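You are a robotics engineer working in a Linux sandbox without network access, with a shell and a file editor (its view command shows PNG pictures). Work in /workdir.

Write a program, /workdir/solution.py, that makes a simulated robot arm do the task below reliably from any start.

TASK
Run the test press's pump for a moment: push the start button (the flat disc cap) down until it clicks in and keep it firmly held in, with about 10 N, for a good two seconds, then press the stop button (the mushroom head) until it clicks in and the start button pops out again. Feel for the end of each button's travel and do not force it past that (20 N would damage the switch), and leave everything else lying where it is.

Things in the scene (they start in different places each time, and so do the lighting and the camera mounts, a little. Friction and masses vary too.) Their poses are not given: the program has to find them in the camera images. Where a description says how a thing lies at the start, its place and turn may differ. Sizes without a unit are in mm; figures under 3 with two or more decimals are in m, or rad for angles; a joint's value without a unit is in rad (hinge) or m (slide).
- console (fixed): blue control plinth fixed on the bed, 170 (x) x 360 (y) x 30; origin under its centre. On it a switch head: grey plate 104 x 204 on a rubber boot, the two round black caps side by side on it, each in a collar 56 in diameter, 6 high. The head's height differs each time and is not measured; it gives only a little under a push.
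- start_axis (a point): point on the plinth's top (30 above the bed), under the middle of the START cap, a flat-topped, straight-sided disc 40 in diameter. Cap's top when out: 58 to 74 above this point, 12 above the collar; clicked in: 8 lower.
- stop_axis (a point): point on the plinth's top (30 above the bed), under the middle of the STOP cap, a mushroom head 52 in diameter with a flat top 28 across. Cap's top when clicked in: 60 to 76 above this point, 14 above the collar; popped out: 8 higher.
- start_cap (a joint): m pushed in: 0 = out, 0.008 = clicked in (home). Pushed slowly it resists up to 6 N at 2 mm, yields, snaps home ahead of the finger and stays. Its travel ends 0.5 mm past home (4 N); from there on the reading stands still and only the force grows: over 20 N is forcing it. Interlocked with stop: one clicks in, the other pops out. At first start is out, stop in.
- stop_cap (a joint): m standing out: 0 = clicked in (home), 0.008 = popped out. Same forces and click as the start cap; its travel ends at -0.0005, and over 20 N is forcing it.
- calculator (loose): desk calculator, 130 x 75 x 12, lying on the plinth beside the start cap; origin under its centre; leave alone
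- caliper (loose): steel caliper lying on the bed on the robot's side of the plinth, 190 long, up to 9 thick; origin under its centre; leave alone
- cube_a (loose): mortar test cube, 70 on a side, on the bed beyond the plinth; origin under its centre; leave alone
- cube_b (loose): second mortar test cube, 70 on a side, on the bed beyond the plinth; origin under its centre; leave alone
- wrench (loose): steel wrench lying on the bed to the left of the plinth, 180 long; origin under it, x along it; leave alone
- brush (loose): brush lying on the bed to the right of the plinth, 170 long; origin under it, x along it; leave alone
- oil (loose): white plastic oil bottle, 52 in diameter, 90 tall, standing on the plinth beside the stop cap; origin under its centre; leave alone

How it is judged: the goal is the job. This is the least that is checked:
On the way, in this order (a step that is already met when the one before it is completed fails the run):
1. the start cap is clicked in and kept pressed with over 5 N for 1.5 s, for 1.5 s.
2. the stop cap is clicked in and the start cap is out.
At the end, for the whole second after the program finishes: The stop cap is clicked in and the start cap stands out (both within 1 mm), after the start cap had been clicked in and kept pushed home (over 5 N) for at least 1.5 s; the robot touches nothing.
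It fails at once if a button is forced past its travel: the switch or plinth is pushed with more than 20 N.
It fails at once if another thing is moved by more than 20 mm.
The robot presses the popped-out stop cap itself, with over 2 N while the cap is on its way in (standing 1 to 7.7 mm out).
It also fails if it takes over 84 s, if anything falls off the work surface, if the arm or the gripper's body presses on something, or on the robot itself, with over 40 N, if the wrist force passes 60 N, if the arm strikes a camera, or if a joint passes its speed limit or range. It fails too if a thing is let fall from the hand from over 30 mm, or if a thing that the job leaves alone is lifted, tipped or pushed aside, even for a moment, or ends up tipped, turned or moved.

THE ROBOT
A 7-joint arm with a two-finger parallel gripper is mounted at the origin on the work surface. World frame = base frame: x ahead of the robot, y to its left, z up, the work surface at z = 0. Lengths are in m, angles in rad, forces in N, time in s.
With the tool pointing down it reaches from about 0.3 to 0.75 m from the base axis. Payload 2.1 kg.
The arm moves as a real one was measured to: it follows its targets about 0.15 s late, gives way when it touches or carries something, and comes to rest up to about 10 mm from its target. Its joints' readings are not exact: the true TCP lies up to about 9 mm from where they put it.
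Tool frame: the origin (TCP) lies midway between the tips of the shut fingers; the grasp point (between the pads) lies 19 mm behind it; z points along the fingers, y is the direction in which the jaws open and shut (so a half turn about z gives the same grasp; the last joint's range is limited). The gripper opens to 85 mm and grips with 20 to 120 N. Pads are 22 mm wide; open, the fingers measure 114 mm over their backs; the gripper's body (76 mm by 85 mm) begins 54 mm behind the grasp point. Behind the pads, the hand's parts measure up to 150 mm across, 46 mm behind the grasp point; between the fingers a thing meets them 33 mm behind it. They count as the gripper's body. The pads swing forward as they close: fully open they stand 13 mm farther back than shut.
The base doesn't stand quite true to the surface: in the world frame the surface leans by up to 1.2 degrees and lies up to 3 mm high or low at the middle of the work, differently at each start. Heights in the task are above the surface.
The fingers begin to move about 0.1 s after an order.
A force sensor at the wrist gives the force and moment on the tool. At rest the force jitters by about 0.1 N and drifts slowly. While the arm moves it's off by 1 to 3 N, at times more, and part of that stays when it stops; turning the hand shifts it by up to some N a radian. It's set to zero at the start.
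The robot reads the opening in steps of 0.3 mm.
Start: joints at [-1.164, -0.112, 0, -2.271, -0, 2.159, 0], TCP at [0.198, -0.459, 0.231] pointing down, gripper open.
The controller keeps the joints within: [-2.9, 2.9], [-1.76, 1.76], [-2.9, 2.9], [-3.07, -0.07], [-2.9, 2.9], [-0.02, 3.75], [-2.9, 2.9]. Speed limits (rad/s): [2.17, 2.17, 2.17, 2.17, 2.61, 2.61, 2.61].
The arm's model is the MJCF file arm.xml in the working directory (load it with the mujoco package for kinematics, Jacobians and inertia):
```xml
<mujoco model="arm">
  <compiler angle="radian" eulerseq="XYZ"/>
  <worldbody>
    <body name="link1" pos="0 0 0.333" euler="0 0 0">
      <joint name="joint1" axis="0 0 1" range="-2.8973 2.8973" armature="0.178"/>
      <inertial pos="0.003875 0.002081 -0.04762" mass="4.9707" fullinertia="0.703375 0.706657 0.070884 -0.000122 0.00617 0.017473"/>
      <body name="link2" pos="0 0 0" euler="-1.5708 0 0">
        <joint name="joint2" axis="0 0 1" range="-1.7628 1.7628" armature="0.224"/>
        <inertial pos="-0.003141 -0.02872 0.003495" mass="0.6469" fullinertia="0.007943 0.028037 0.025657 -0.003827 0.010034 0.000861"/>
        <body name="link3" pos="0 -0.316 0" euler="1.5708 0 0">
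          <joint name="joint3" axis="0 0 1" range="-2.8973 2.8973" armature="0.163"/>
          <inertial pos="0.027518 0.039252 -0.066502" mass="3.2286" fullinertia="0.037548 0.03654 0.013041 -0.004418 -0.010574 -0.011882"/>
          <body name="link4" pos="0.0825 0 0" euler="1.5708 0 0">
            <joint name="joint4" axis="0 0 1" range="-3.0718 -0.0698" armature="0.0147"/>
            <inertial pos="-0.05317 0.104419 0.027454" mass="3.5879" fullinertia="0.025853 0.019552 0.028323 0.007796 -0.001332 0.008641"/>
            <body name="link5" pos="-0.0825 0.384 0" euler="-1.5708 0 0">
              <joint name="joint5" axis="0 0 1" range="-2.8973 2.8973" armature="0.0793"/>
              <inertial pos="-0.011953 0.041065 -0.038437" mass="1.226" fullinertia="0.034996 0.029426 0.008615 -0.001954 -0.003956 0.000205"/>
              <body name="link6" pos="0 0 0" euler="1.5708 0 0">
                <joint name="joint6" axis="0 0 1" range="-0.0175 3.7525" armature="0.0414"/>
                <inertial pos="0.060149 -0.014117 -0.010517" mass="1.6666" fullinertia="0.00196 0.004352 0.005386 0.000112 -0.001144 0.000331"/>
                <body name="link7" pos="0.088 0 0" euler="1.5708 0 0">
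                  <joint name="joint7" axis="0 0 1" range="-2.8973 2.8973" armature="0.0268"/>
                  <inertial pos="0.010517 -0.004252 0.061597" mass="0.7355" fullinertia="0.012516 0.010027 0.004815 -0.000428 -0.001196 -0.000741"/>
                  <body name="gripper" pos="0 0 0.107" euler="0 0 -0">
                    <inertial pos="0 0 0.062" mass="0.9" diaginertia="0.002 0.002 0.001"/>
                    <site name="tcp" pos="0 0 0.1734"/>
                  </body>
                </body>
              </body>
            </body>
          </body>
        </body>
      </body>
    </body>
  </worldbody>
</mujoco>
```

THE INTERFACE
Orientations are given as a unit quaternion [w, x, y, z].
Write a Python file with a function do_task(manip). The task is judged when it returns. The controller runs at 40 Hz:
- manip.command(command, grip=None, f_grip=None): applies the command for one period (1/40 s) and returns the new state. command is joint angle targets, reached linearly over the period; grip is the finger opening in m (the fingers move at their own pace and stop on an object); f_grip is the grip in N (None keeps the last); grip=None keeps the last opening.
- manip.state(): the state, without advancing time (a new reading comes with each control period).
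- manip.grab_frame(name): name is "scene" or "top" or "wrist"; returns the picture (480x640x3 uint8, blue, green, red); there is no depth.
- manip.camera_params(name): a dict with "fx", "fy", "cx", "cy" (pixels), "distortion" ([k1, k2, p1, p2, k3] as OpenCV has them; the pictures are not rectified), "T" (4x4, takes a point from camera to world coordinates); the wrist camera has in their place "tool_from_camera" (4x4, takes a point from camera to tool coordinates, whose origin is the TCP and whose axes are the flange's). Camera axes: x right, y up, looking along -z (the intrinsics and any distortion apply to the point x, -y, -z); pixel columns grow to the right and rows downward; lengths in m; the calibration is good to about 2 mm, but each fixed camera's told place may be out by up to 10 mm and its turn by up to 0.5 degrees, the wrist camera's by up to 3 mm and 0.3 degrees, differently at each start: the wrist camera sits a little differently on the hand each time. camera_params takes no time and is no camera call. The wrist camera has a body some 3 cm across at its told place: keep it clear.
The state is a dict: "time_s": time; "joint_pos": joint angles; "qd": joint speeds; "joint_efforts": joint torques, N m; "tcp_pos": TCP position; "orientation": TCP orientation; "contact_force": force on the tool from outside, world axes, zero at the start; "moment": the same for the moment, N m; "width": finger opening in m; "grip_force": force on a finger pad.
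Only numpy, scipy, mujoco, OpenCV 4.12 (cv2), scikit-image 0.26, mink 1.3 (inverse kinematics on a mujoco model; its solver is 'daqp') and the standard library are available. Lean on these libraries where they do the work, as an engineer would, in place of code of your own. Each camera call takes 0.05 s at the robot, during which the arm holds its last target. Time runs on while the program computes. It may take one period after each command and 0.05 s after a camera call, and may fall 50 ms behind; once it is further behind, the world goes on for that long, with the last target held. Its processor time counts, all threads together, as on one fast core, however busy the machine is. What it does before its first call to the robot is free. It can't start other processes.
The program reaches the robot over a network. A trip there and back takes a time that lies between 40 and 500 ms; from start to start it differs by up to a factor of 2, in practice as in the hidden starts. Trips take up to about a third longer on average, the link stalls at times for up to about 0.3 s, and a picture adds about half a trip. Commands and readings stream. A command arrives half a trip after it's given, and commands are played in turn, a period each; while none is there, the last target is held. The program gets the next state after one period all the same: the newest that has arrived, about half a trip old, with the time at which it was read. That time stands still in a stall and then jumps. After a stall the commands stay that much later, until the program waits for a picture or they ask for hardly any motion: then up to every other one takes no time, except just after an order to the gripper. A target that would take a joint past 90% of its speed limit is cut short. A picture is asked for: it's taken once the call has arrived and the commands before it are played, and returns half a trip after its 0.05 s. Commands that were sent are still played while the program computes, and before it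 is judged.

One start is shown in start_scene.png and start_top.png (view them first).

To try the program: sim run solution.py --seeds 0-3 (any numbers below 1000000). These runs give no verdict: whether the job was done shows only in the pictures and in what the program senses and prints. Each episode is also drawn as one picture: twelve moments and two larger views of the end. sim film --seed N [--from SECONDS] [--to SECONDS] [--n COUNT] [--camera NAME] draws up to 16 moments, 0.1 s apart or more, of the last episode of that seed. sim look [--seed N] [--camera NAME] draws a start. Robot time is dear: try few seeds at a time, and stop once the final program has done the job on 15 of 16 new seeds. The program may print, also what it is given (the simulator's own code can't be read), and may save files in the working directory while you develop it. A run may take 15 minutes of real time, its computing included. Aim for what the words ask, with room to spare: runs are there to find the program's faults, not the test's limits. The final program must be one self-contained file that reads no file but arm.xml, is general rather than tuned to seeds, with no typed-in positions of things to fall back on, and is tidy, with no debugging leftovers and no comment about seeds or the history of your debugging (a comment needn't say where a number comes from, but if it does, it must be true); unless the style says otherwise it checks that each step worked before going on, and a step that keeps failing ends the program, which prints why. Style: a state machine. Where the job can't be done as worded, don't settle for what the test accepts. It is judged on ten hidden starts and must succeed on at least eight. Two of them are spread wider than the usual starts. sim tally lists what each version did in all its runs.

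View /workdir/start_scene.png

View /workdir/start_top.png

```bash
cd /workdir; ls -la; sim --help; sim run --help; sim look --help; sim film --help; nproc
```

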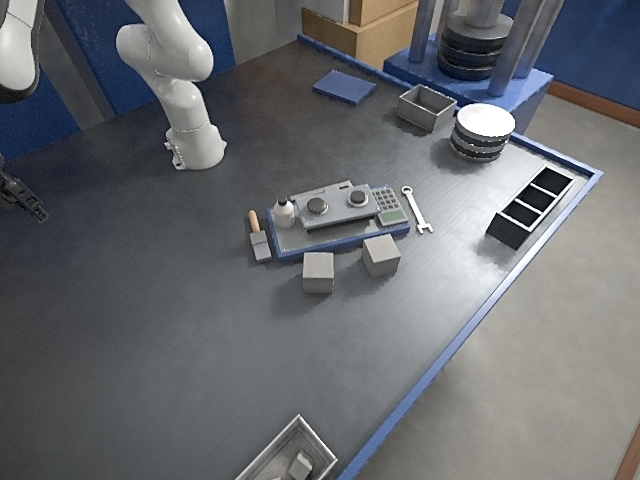

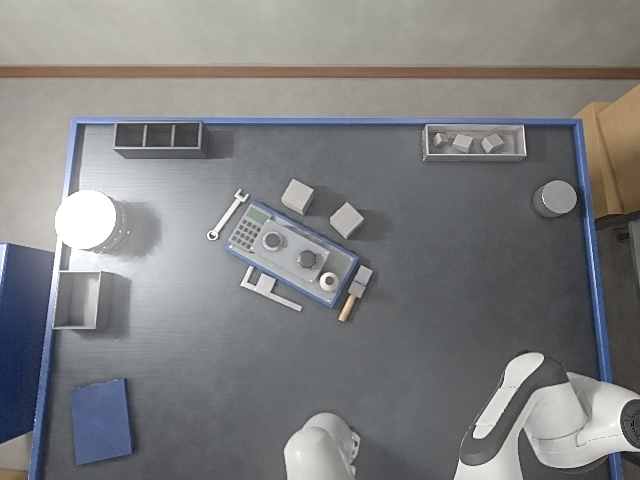

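```text
total 820
drwxr-xr-x  3 agent agent   4096 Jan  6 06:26 .
drwxr-xr-x 23 root  root    4096 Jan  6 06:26 ..
-rw-r--r--  1 agent agent   2534 Jan  1  1970 arm.xml
drwxr-xr-x  2 agent agent   4096 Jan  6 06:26 pics
-rw-r--r--  1 agent agent 426901 Jan  1  1970 start_scene.png
-rw-r--r--  1 agent agent 391061 Jan  1  1970 start_top.png
usage: sim [-h] {run,look,film,tally} ...

positional arguments:
  {run,look,film,tally}

options:
  -h, --help            show this help message and exit
usage: sim run [-h] [--seeds SEEDS] [--film] program

positional arguments:
  program

options:
  -h, --help     show this help message and exit
  --seeds SEEDS
  --film
usage: sim look [-h] [--seed SEED] [--camera CAMERA]

options:
  -h, --help       show this help message and exit
  --seed SEED
  --camera CAMERA
usage: sim film [-h] [--seed SEED] [--from START] [--to STOP] [--n N]
                [--camera CAMERA]

options:
  -h, --help       show this help message and exit
  --seed SEED
  --from START
  --to STOP
  --n N
  --camera CAMERA
4
```

```bash
cd /workdir; for s in 1 2 3 4 5 6 7 8; do sim look --seed $s --camera top; done; sim look --seed 1 --camera wrist; ls pics
cat > probe.py <<'E'
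import numpy as np, cv2
def do_task(m):
    np.set_printoptions(precision=4,suppress=True)
    for n in ['scene','top','wrist']: print(n,m.camera_params(n))
    print(m.state())
E
sim run probe.py --seeds 1
```

```text
picture: /workdir/pics/look_1.png
picture: /workdir/pics/look_2.png
picture: /workdir/pics/look_3.png
picture: /workdir/pics/look_4.png
picture: /workdir/pics/look_5.png
picture: /workdir/pics/look_6.png
picture: /workdir/pics/look_7.png
picture: /workdir/pics/look_8.png
picture: /workdir/pics/look_9.png
look_1.png
look_2.png
look_3.png
look_4.png
look_5.png
look_6.png
look_7.png
look_8.png
look_9.png
seed 1: ran (1.3 s)
  peaks (forces smoothed over 0.04 s; joint_speed as a share of its limit): {'wrist_N': 0.05, 'joint_speed': 0.0}
  printed:
    scene {'fx': 361.4804198530538, 'fy': 361.4804198530538, 'cx': 319.48538621115455, 'cy': 238.0830129917655, 'distortion': array([0.024, 0.   , 0.   , 0.   , 0.   ]), 'T': array([[ 0.7435, -0.5233,  0.4164,  0.946 ],
           [ 0.6687,  0.5866, -0.4569, -0.4098],
           [-0.0052,  0.6181,  0.7861,  0.7583],
           [ 0.    ,  0.    ,  0.    ,  1.    ]])}
    top {'fx': 404.30106670627595, 'fy': 404.30106670627595, 'cx': 330.84548889048085, 'cy': 235.434673208628, 'distortion': array([-0.006,  0.   ,  0.   ,  0.   ,  0.   ]), 'T': array([[-0.0403,  0.9796, -0.197 ,  0.3436],
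           [-0.9991, -0.0415, -0.0022, -0.0026],
           [-0.0103,  0.1967,  0.9804,  1.1986],
           [ 0.    ,  0.    ,  0.    ,  1.    ]])}
    wrist {'fx': 497.13370735804847, 'fy': 497.13370735804847, 'cx': 324.37530149694624, 'cy': 241.8536407415702, 'distortion': array([-0.1177,  0.    ,  0.    ,  0.    ,  0.    ]), 'tool_from_camera': array([[ 0.    , -0.9631, -0.2692, -0.0696],
           [-1.    , -0.0002,  0.0006, -0.0252],
           [-0.0006,  0.2692, -0.9631, -0.1423],
           [ 0.    ,  0.    ,  0.    ,  1.    ]])}
    {'time_s': 0.0, 'joint_pos': array([-1.164 , -0.1123,  0.    , -2.2726,  0.    ,  2.1592, -0.    ]), 'qd': array([-0.0013, -0.    ,  0.0014,  0.001 ,  0.0006,  0.0011,  0.0009]), 'joint_efforts': array([  0.4018, -26.083 ,   0.3469,  22.798 ,   0.5978,   2.5506,
             0.0117]), 'tcp_pos': array([ 0.1976, -0.4586,  0.2309]), 'orientation': array([-0.0003,  0.8354, -0.5497, -0.0004]), 'contact_force': array([0., 0., 0.]), 'moment': array([ 0.0064, -0.0146,  0.0043]), 'grip_force': 0.0, 'width': 0.085514}
1 run
```

```bash
cd /workdir; python -c "
import cv2,numpy as np
im=[cv2.imread(f'pics/look_{i}.png') for i in range(1,10)]
print([i.shape for i in im])
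im=[cv2.resize(i,(640,480)) for i in im]
cv2.imwrite('m.png',np.vstack([np.hstack(im[i:i+3]) for i in (0,3,6)]))"
```

View /workdir/m.png

```text
[(480, 640, 3), (480, 640, 3), (480, 640, 3), (480, 640, 3), (480, 640, 3), (480, 640, 3), (480, 640, 3), (480, 640, 3), (480, 640, 3)]
```

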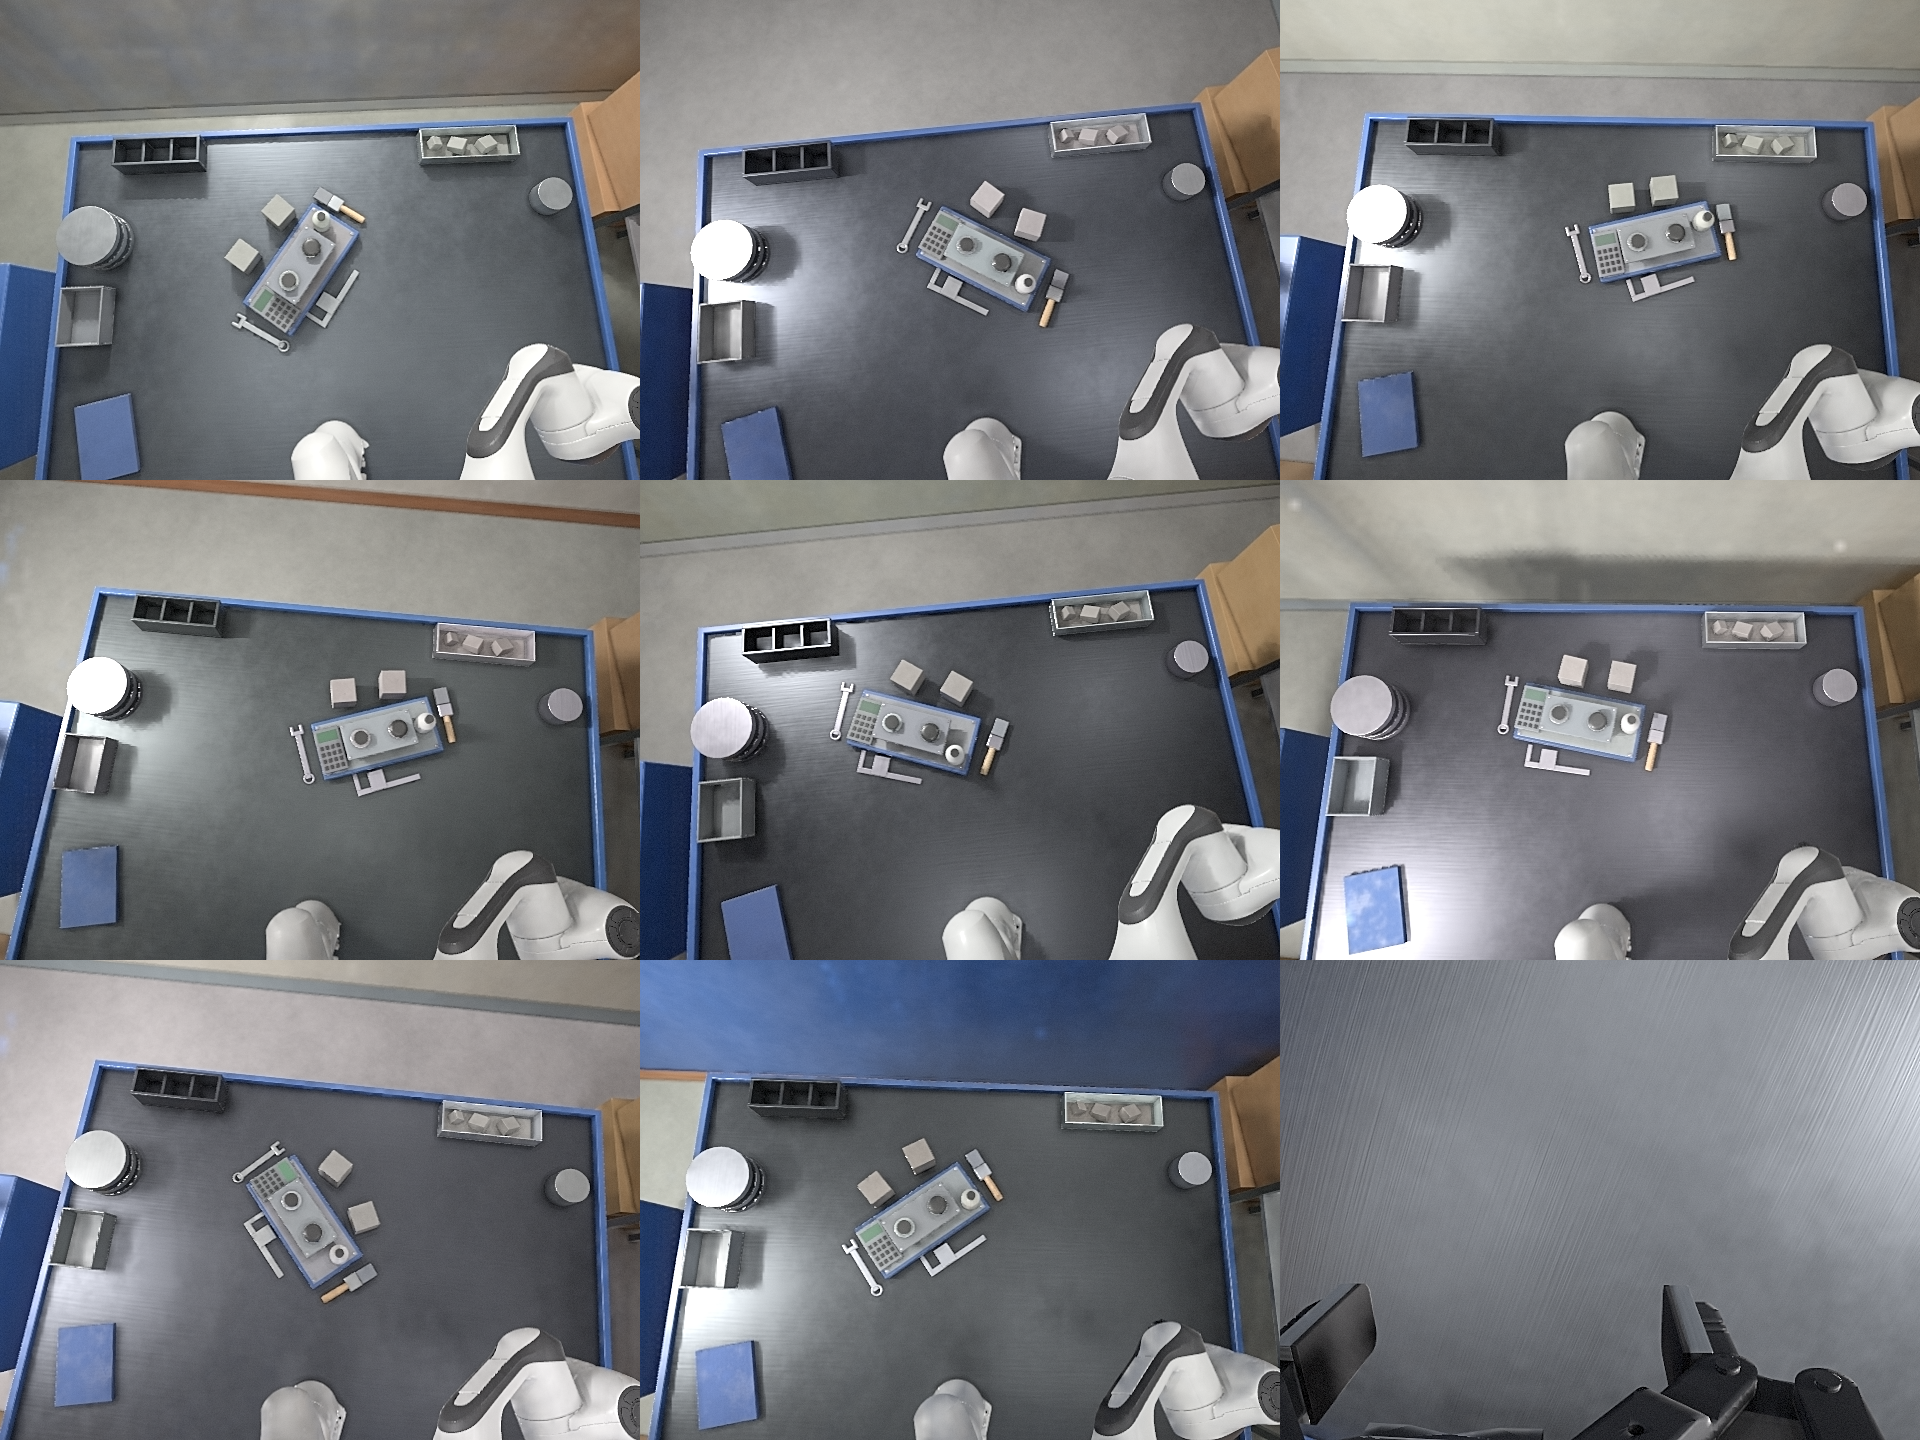

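```bash
cd /workdir; python -c "
import cv2,numpy as np
c=[(300,265),(345,255),(375,240),(380,255),(270,245),(300,240),(303,258),(280,255)]
im=[cv2.resize(cv2.imread(f'pics/look_{i+1}.png')[y-75:y+75,x-75:x+75],None,fx=3.2,fy=3.2,interpolation=cv2.INTER_CUBIC) for i,(x,y) in enumerate(c)]
cv2.imwrite('m.png',np.vstack([np.hstack(im[i:i+4]) for i in (0,4)]))"
```

View /workdir/m.png

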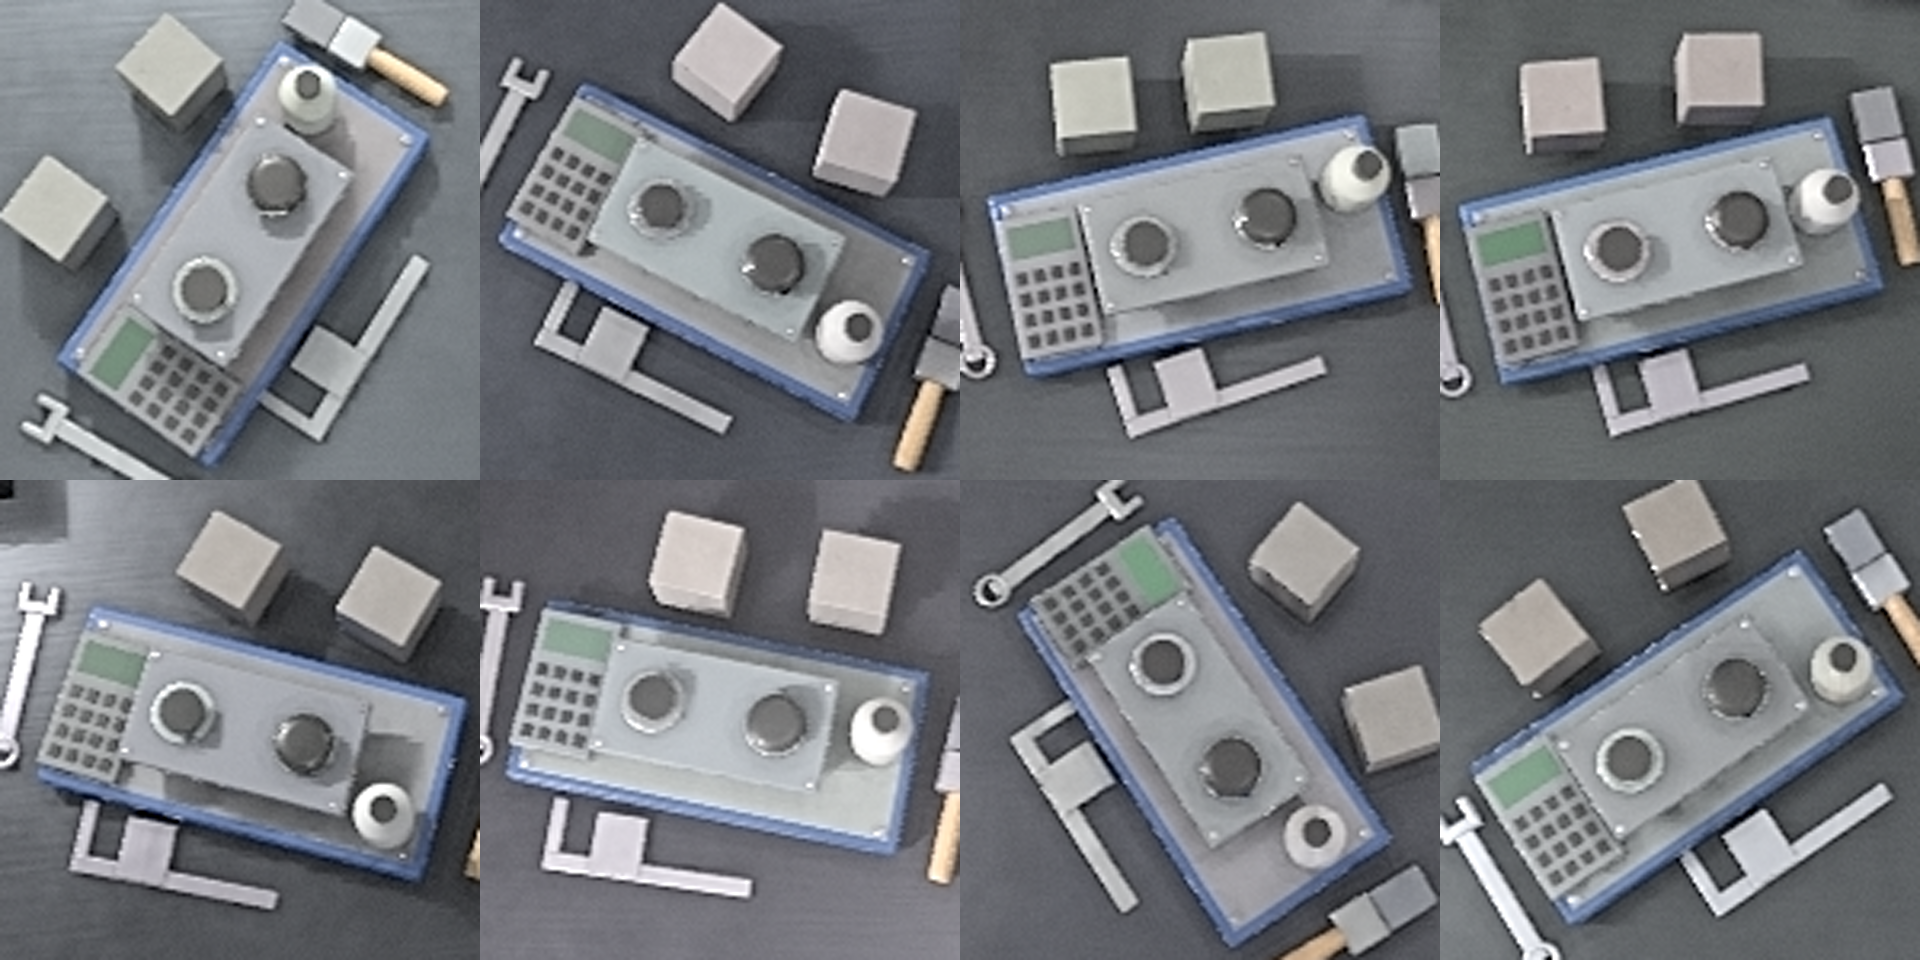

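```bash
cd /workdir; for s in 11 12 13 14 15 16 17 18 19 20 21 22 23 24 25 26; do sim look --seed $s --camera top >/dev/null; done; ls pics
cat > vis.py <<'E'
import cv2, numpy as np

PLINTH_SIZE = (0.170, 0.360)
PLINTH_TOP = 0.030
START_RADIUS = 0.020
STOP_RADIUS = 0.026
CAP_HEIGHT = 0.096


class View:
    """One picture with the camera's model and pose in the world."""

    def __init__(self, image, params, world_from_camera):
        self.image = image
        self.matrix = np.array([[params["fx"], 0, params["cx"]], [0, params["fy"], params["cy"]], [0, 0, 1.0]])
        self.distortion = np.asarray(params["distortion"], float)
        self.rotation = world_from_camera[:3, :3] @ np.diag([1.0, -1.0, -1.0])
        self.origin = world_from_camera[:3, 3]

    def project(self, points):
        local = (points - self.origin) @ self.rotation
        x, y = local[..., 0] / local[..., 2], local[..., 1] / local[..., 2]
        k1, k2, p1, p2, k3 = self.distortion
        r2 = x * x + y * y
        gain = 1 + r2 * (k1 + r2 * (k2 + r2 * k3))
        u = x * gain + 2 * p1 * x * y + p2 * (r2 + 2 * x * x)
        v = y * gain + 2 * p2 * x * y + p1 * (r2 + 2 * y * y)
        return np.stack([u, v], -1) * self.matrix.diagonal()[:2] + self.matrix[:2, 2]

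    def sample(self, points):
        pixels = self.project(points).astype(np.float32)
        return cv2.remap(self.image, pixels, None, cv2.INTER_LINEAR).astype(np.float32)


def level_grid(centre, half_size, step):
    """World points of a level grid; rows run along x and columns along y."""
    xs, ys = (np.arange(-h, h + step / 2, step) for h in half_size)
    offsets = np.stack([*np.meshgrid(xs, ys, indexing="ij"), np.zeros((len(xs), len(ys)))], -1)
    return np.asarray(centre) + offsets


def find_plinth(view):
    step = 0.005
    grid = level_grid([0.5, 0, PLINTH_TOP], (0.5, 0.65), step)
    blue, green, red = np.moveaxis(view.sample(grid), -1, 0)
    blueness = np.clip(((blue - red) / (blue + red + 20) - 0.06) / 0.12, 0, 1)
    patch = level_grid([0, 0, 0], (0.22, 0.22), step)[..., :2]
    best = (-1, None, None)
    for turn in np.radians(np.arange(0, 180, 4)):
        along = np.array([np.cos(turn), np.sin(turn)])
        across = np.array([-along[1], along[0]])
        outside = np.maximum(abs(patch @ across) - PLINTH_SIZE[0] / 2, abs(patch @ along) - PLINTH_SIZE[1] / 2)
        rim = abs(outside + 0.003) < 0.007
        beside = abs(abs(outside + 0.003) - 0.022) < 0.006
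        kernel = (rim / rim.sum() - beside / beside.sum()).astype(np.float32)
        score = cv2.filter2D(blueness, -1, kernel, borderType=cv2.BORDER_CONSTANT)
        cell = np.unravel_index(score.argmax(), score.shape)
        if score[cell] > best[0]:
            best = (score[cell], grid[cell], along)
    return best


def disc_contrast(shade, radius, width):
    """How much darker a disc of this radius (in cells) is than the ring around it, at each cell."""
    reach = int(np.ceil(radius + width)) + 1
    distance = np.hypot(*np.mgrid[-reach:reach + 1, -reach:reach + 1])
    disc = np.clip(radius + 0.5 - distance, 0, 1)
    ring = np.clip(radius + width + 0.5 - distance, 0, 1) - disc
    return cv2.filter2D(shade, -1, (ring / ring.sum() - disc / disc.sum()).astype(np.float32))


def find_caps(view, centre, along, step):
    grid = level_grid(centre, (0.14, 0.14), step)
    shade = np.log(view.sample(grid).mean(-1) + 10)
    radii = np.arange(0.016, 0.0301, 0.001)
    scores = np.array([disc_contrast(shade, r / step, 0.006 / step) for r in radii])
    score, size = scores.max(0), radii[scores.argmax(0)]
    offset = (grid - centre)[..., :2]
    length, side = offset @ along, offset @ [-along[1], along[0]]
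    caps = []
    for sign in (-1, 1):
        allowed = (abs(sign * length - 0.055) < 0.04) & (abs(side) < 0.04)
        cell = np.unravel_index(np.where(allowed, score, -1).argmax(), score.shape)
        caps.append((size[cell], score[cell], grid[cell], length[cell], side[cell]))
    return sorted(caps, key=lambda c: c[0])
E
cat > t1.py <<'E'
from vis import *
import glob,time
np.set_printoptions(precision=3,suppress=True)
P={'fx': 404.3, 'fy': 404.3, 'cx': 330.8, 'cy': 235.4, 'distortion': [-0.006,0,0,0,0]}
T=np.array([[-0.0403,0.9796,-0.197,0.3436],[-0.9991,-0.0415,-0.0022,-0.0026],[-0.0103,0.1967,0.9804,1.1986],[0,0,0,1]])
out=[]
for i in list(range(1,9))+list(range(10,26)):
    im=cv2.imread(f'pics/look_{i}.png'); v=View(im,P,T); t=time.time()
    s,c,a=find_plinth(v); c=c.copy(); c[2]=CAP_HEIGHT
    caps=find_caps(v,c,a,0.002)
    print(i,round(s,2),c,round(np.degrees(np.arctan2(a[1],a[0]))),[np.array([k[0],k[1],k[3],k[4]]) for k in caps],round(np.linalg.norm(caps[0][2]-caps[1][2]),3),round(time.time()-t,2))
    im=im.copy()
    for k,col in zip(caps,[(0,255,0),(0,0,255)]): cv2.circle(im,tuple(v.project(k[2]).round().astype(int)),2,col,-1)
    out.append(im[130:390,170:490])
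cv2.imwrite('m.png',np.vstack([np.hstack(out[i:i+6]) for i in range(0,24,6)]))
E
python t1.py
```

View /workdir/m.png

```text
look_1.png
look_10.png
look_11.png
look_12.png
look_13.png
look_14.png
look_15.png
look_16.png
look_17.png
look_18.png
look_19.png
look_2.png
look_20.png
look_21.png
look_22.png
look_23.png
look_24.png
look_25.png
look_3.png
look_4.png
look_5.png
look_6.png
look_7.png
look_8.png
look_9.png
1 0.68 [0.49  0.09  0.096] 144 [array([0.02 , 0.452, 0.053, 0.002]), array([ 0.03 ,  0.297, -0.052,  0.007])] 0.105 0.43
2 0.68 [ 0.515 -0.03   0.096] 60 [array([ 0.021,  0.444,  0.051, -0.001]), array([ 0.027,  0.422, -0.061, -0.003])] 0.112 0.43
3 0.7 [ 0.56  -0.13   0.096] 100 [array([0.02 , 0.469, 0.058, 0.004]), array([ 0.027,  0.423, -0.054,  0.003])] 0.112 0.42
4 0.66 [ 0.51  -0.13   0.096] 100 [array([0.02 , 0.537, 0.053, 0.001]), array([ 0.026,  0.477, -0.057, -0.002])] 0.11 0.39
5 0.75 [0.54  0.165 0.096] 72 [array([0.02 , 0.504, 0.058, 0.002]), array([ 0.03 ,  0.363, -0.062,  0.003])] 0.12 0.37
6 0.44 [0.565 0.09  0.096] 76 [array([ 0.021,  0.397,  0.058, -0.   ]), array([ 0.03 ,  0.305, -0.059, -0.004])] 0.116 0.38
7 0.65 [0.51  0.085 0.096] 32 [array([ 0.02 ,  0.635,  0.054, -0.003]), array([ 0.026,  0.373, -0.056, -0.003])] 0.11 0.38
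8 0.58 [0.515 0.145 0.096] 124 [array([0.02 , 0.542, 0.052, 0.001]), array([ 0.028,  0.323, -0.062,  0.005])] 0.113 0.4
10 0.6 [ 0.61  -0.07   0.096] 12 [array([0.021, 0.486, 0.051, 0.001]), array([ 0.026,  0.44 , -0.056, -0.004])] 0.108 0.37
11 0.6 [0.595 0.015 0.096] 68 [array([ 0.021,  0.544,  0.057, -0.003]), array([ 0.029,  0.378, -0.057,  0.003])] 0.115 0.4
12 0.53 [0.495 0.16  0.096] 68 [array([ 0.021,  0.468,  0.055, -0.004]), array([ 0.03 ,  0.354, -0.061,  0.001])] 0.116 0.39
13 0.64 [0.46  0.2   0.096] 108 [array([0.021, 0.438, 0.055, 0.001]), array([ 0.029,  0.433, -0.058,  0.004])] 0.113 0.4
14 0.42 [0.515 0.03  0.096] 24 [array([0.02 , 0.404, 0.048, 0.   ]), array([ 0.03 ,  0.279, -0.067, -0.003])] 0.115 0.35
15 0.72 [0.66  0.    0.096] 64 [array([ 0.02 ,  0.527,  0.052, -0.001]), array([ 0.029,  0.354, -0.064, -0.002])] 0.115 0.32
16 0.48 [0.57  0.065 0.096] 108 [array([0.021, 0.458, 0.058, 0.002]), array([ 0.027,  0.359, -0.055, -0.001])] 0.113 0.42
17 0.63 [ 0.56  -0.115  0.096] 76 [array([0.021, 0.504, 0.055, 0.003]), array([ 0.027,  0.411, -0.056,  0.001])] 0.111 0.41
18 0.61 [0.585 0.12  0.096] 60 [array([0.02 , 0.546, 0.052, 0.002]), array([ 0.025,  0.357, -0.058, -0.003])] 0.11 0.41
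19 0.65 [0.6   0.085 0.096] 80 [array([0.021, 0.564, 0.05 , 0.005]), array([ 0.027,  0.39 , -0.063,  0.001])] 0.113 0.4
20 0.61 [ 0.5   -0.14   0.096] 100 [array([ 0.021,  0.459,  0.059, -0.   ]), array([ 0.028,  0.394, -0.055,  0.001])] 0.113 0.38
21 0.59 [ 0.585 -0.1    0.096] 80 [array([ 0.021,  0.473,  0.059, -0.002]), array([ 0.027,  0.42 , -0.053, -0.001])] 0.112 0.39
22 0.68 [ 0.53  -0.03   0.096] 44 [array([ 0.02 ,  0.524,  0.052, -0.001]), array([ 0.027,  0.379, -0.059, -0.001])] 0.112 0.39
23 0.61 [0.5   0.01  0.096] 88 [array([0.02 , 0.595, 0.052, 0.002]), array([ 0.025,  0.313, -0.058,  0.002])] 0.11 0.4
24 0.59 [ 0.445 -0.17   0.096] 68 [array([0.021, 0.412, 0.053, 0.002]), array([ 0.027,  0.364, -0.058,  0.   ])] 0.111 0.39
25 0.59 [ 0.48  -0.05   0.096] 108 [array([ 0.02 ,  0.412,  0.048, -0.001]), array([ 0.03 ,  0.348, -0.065,  0.008])] 0.113 0.37
```

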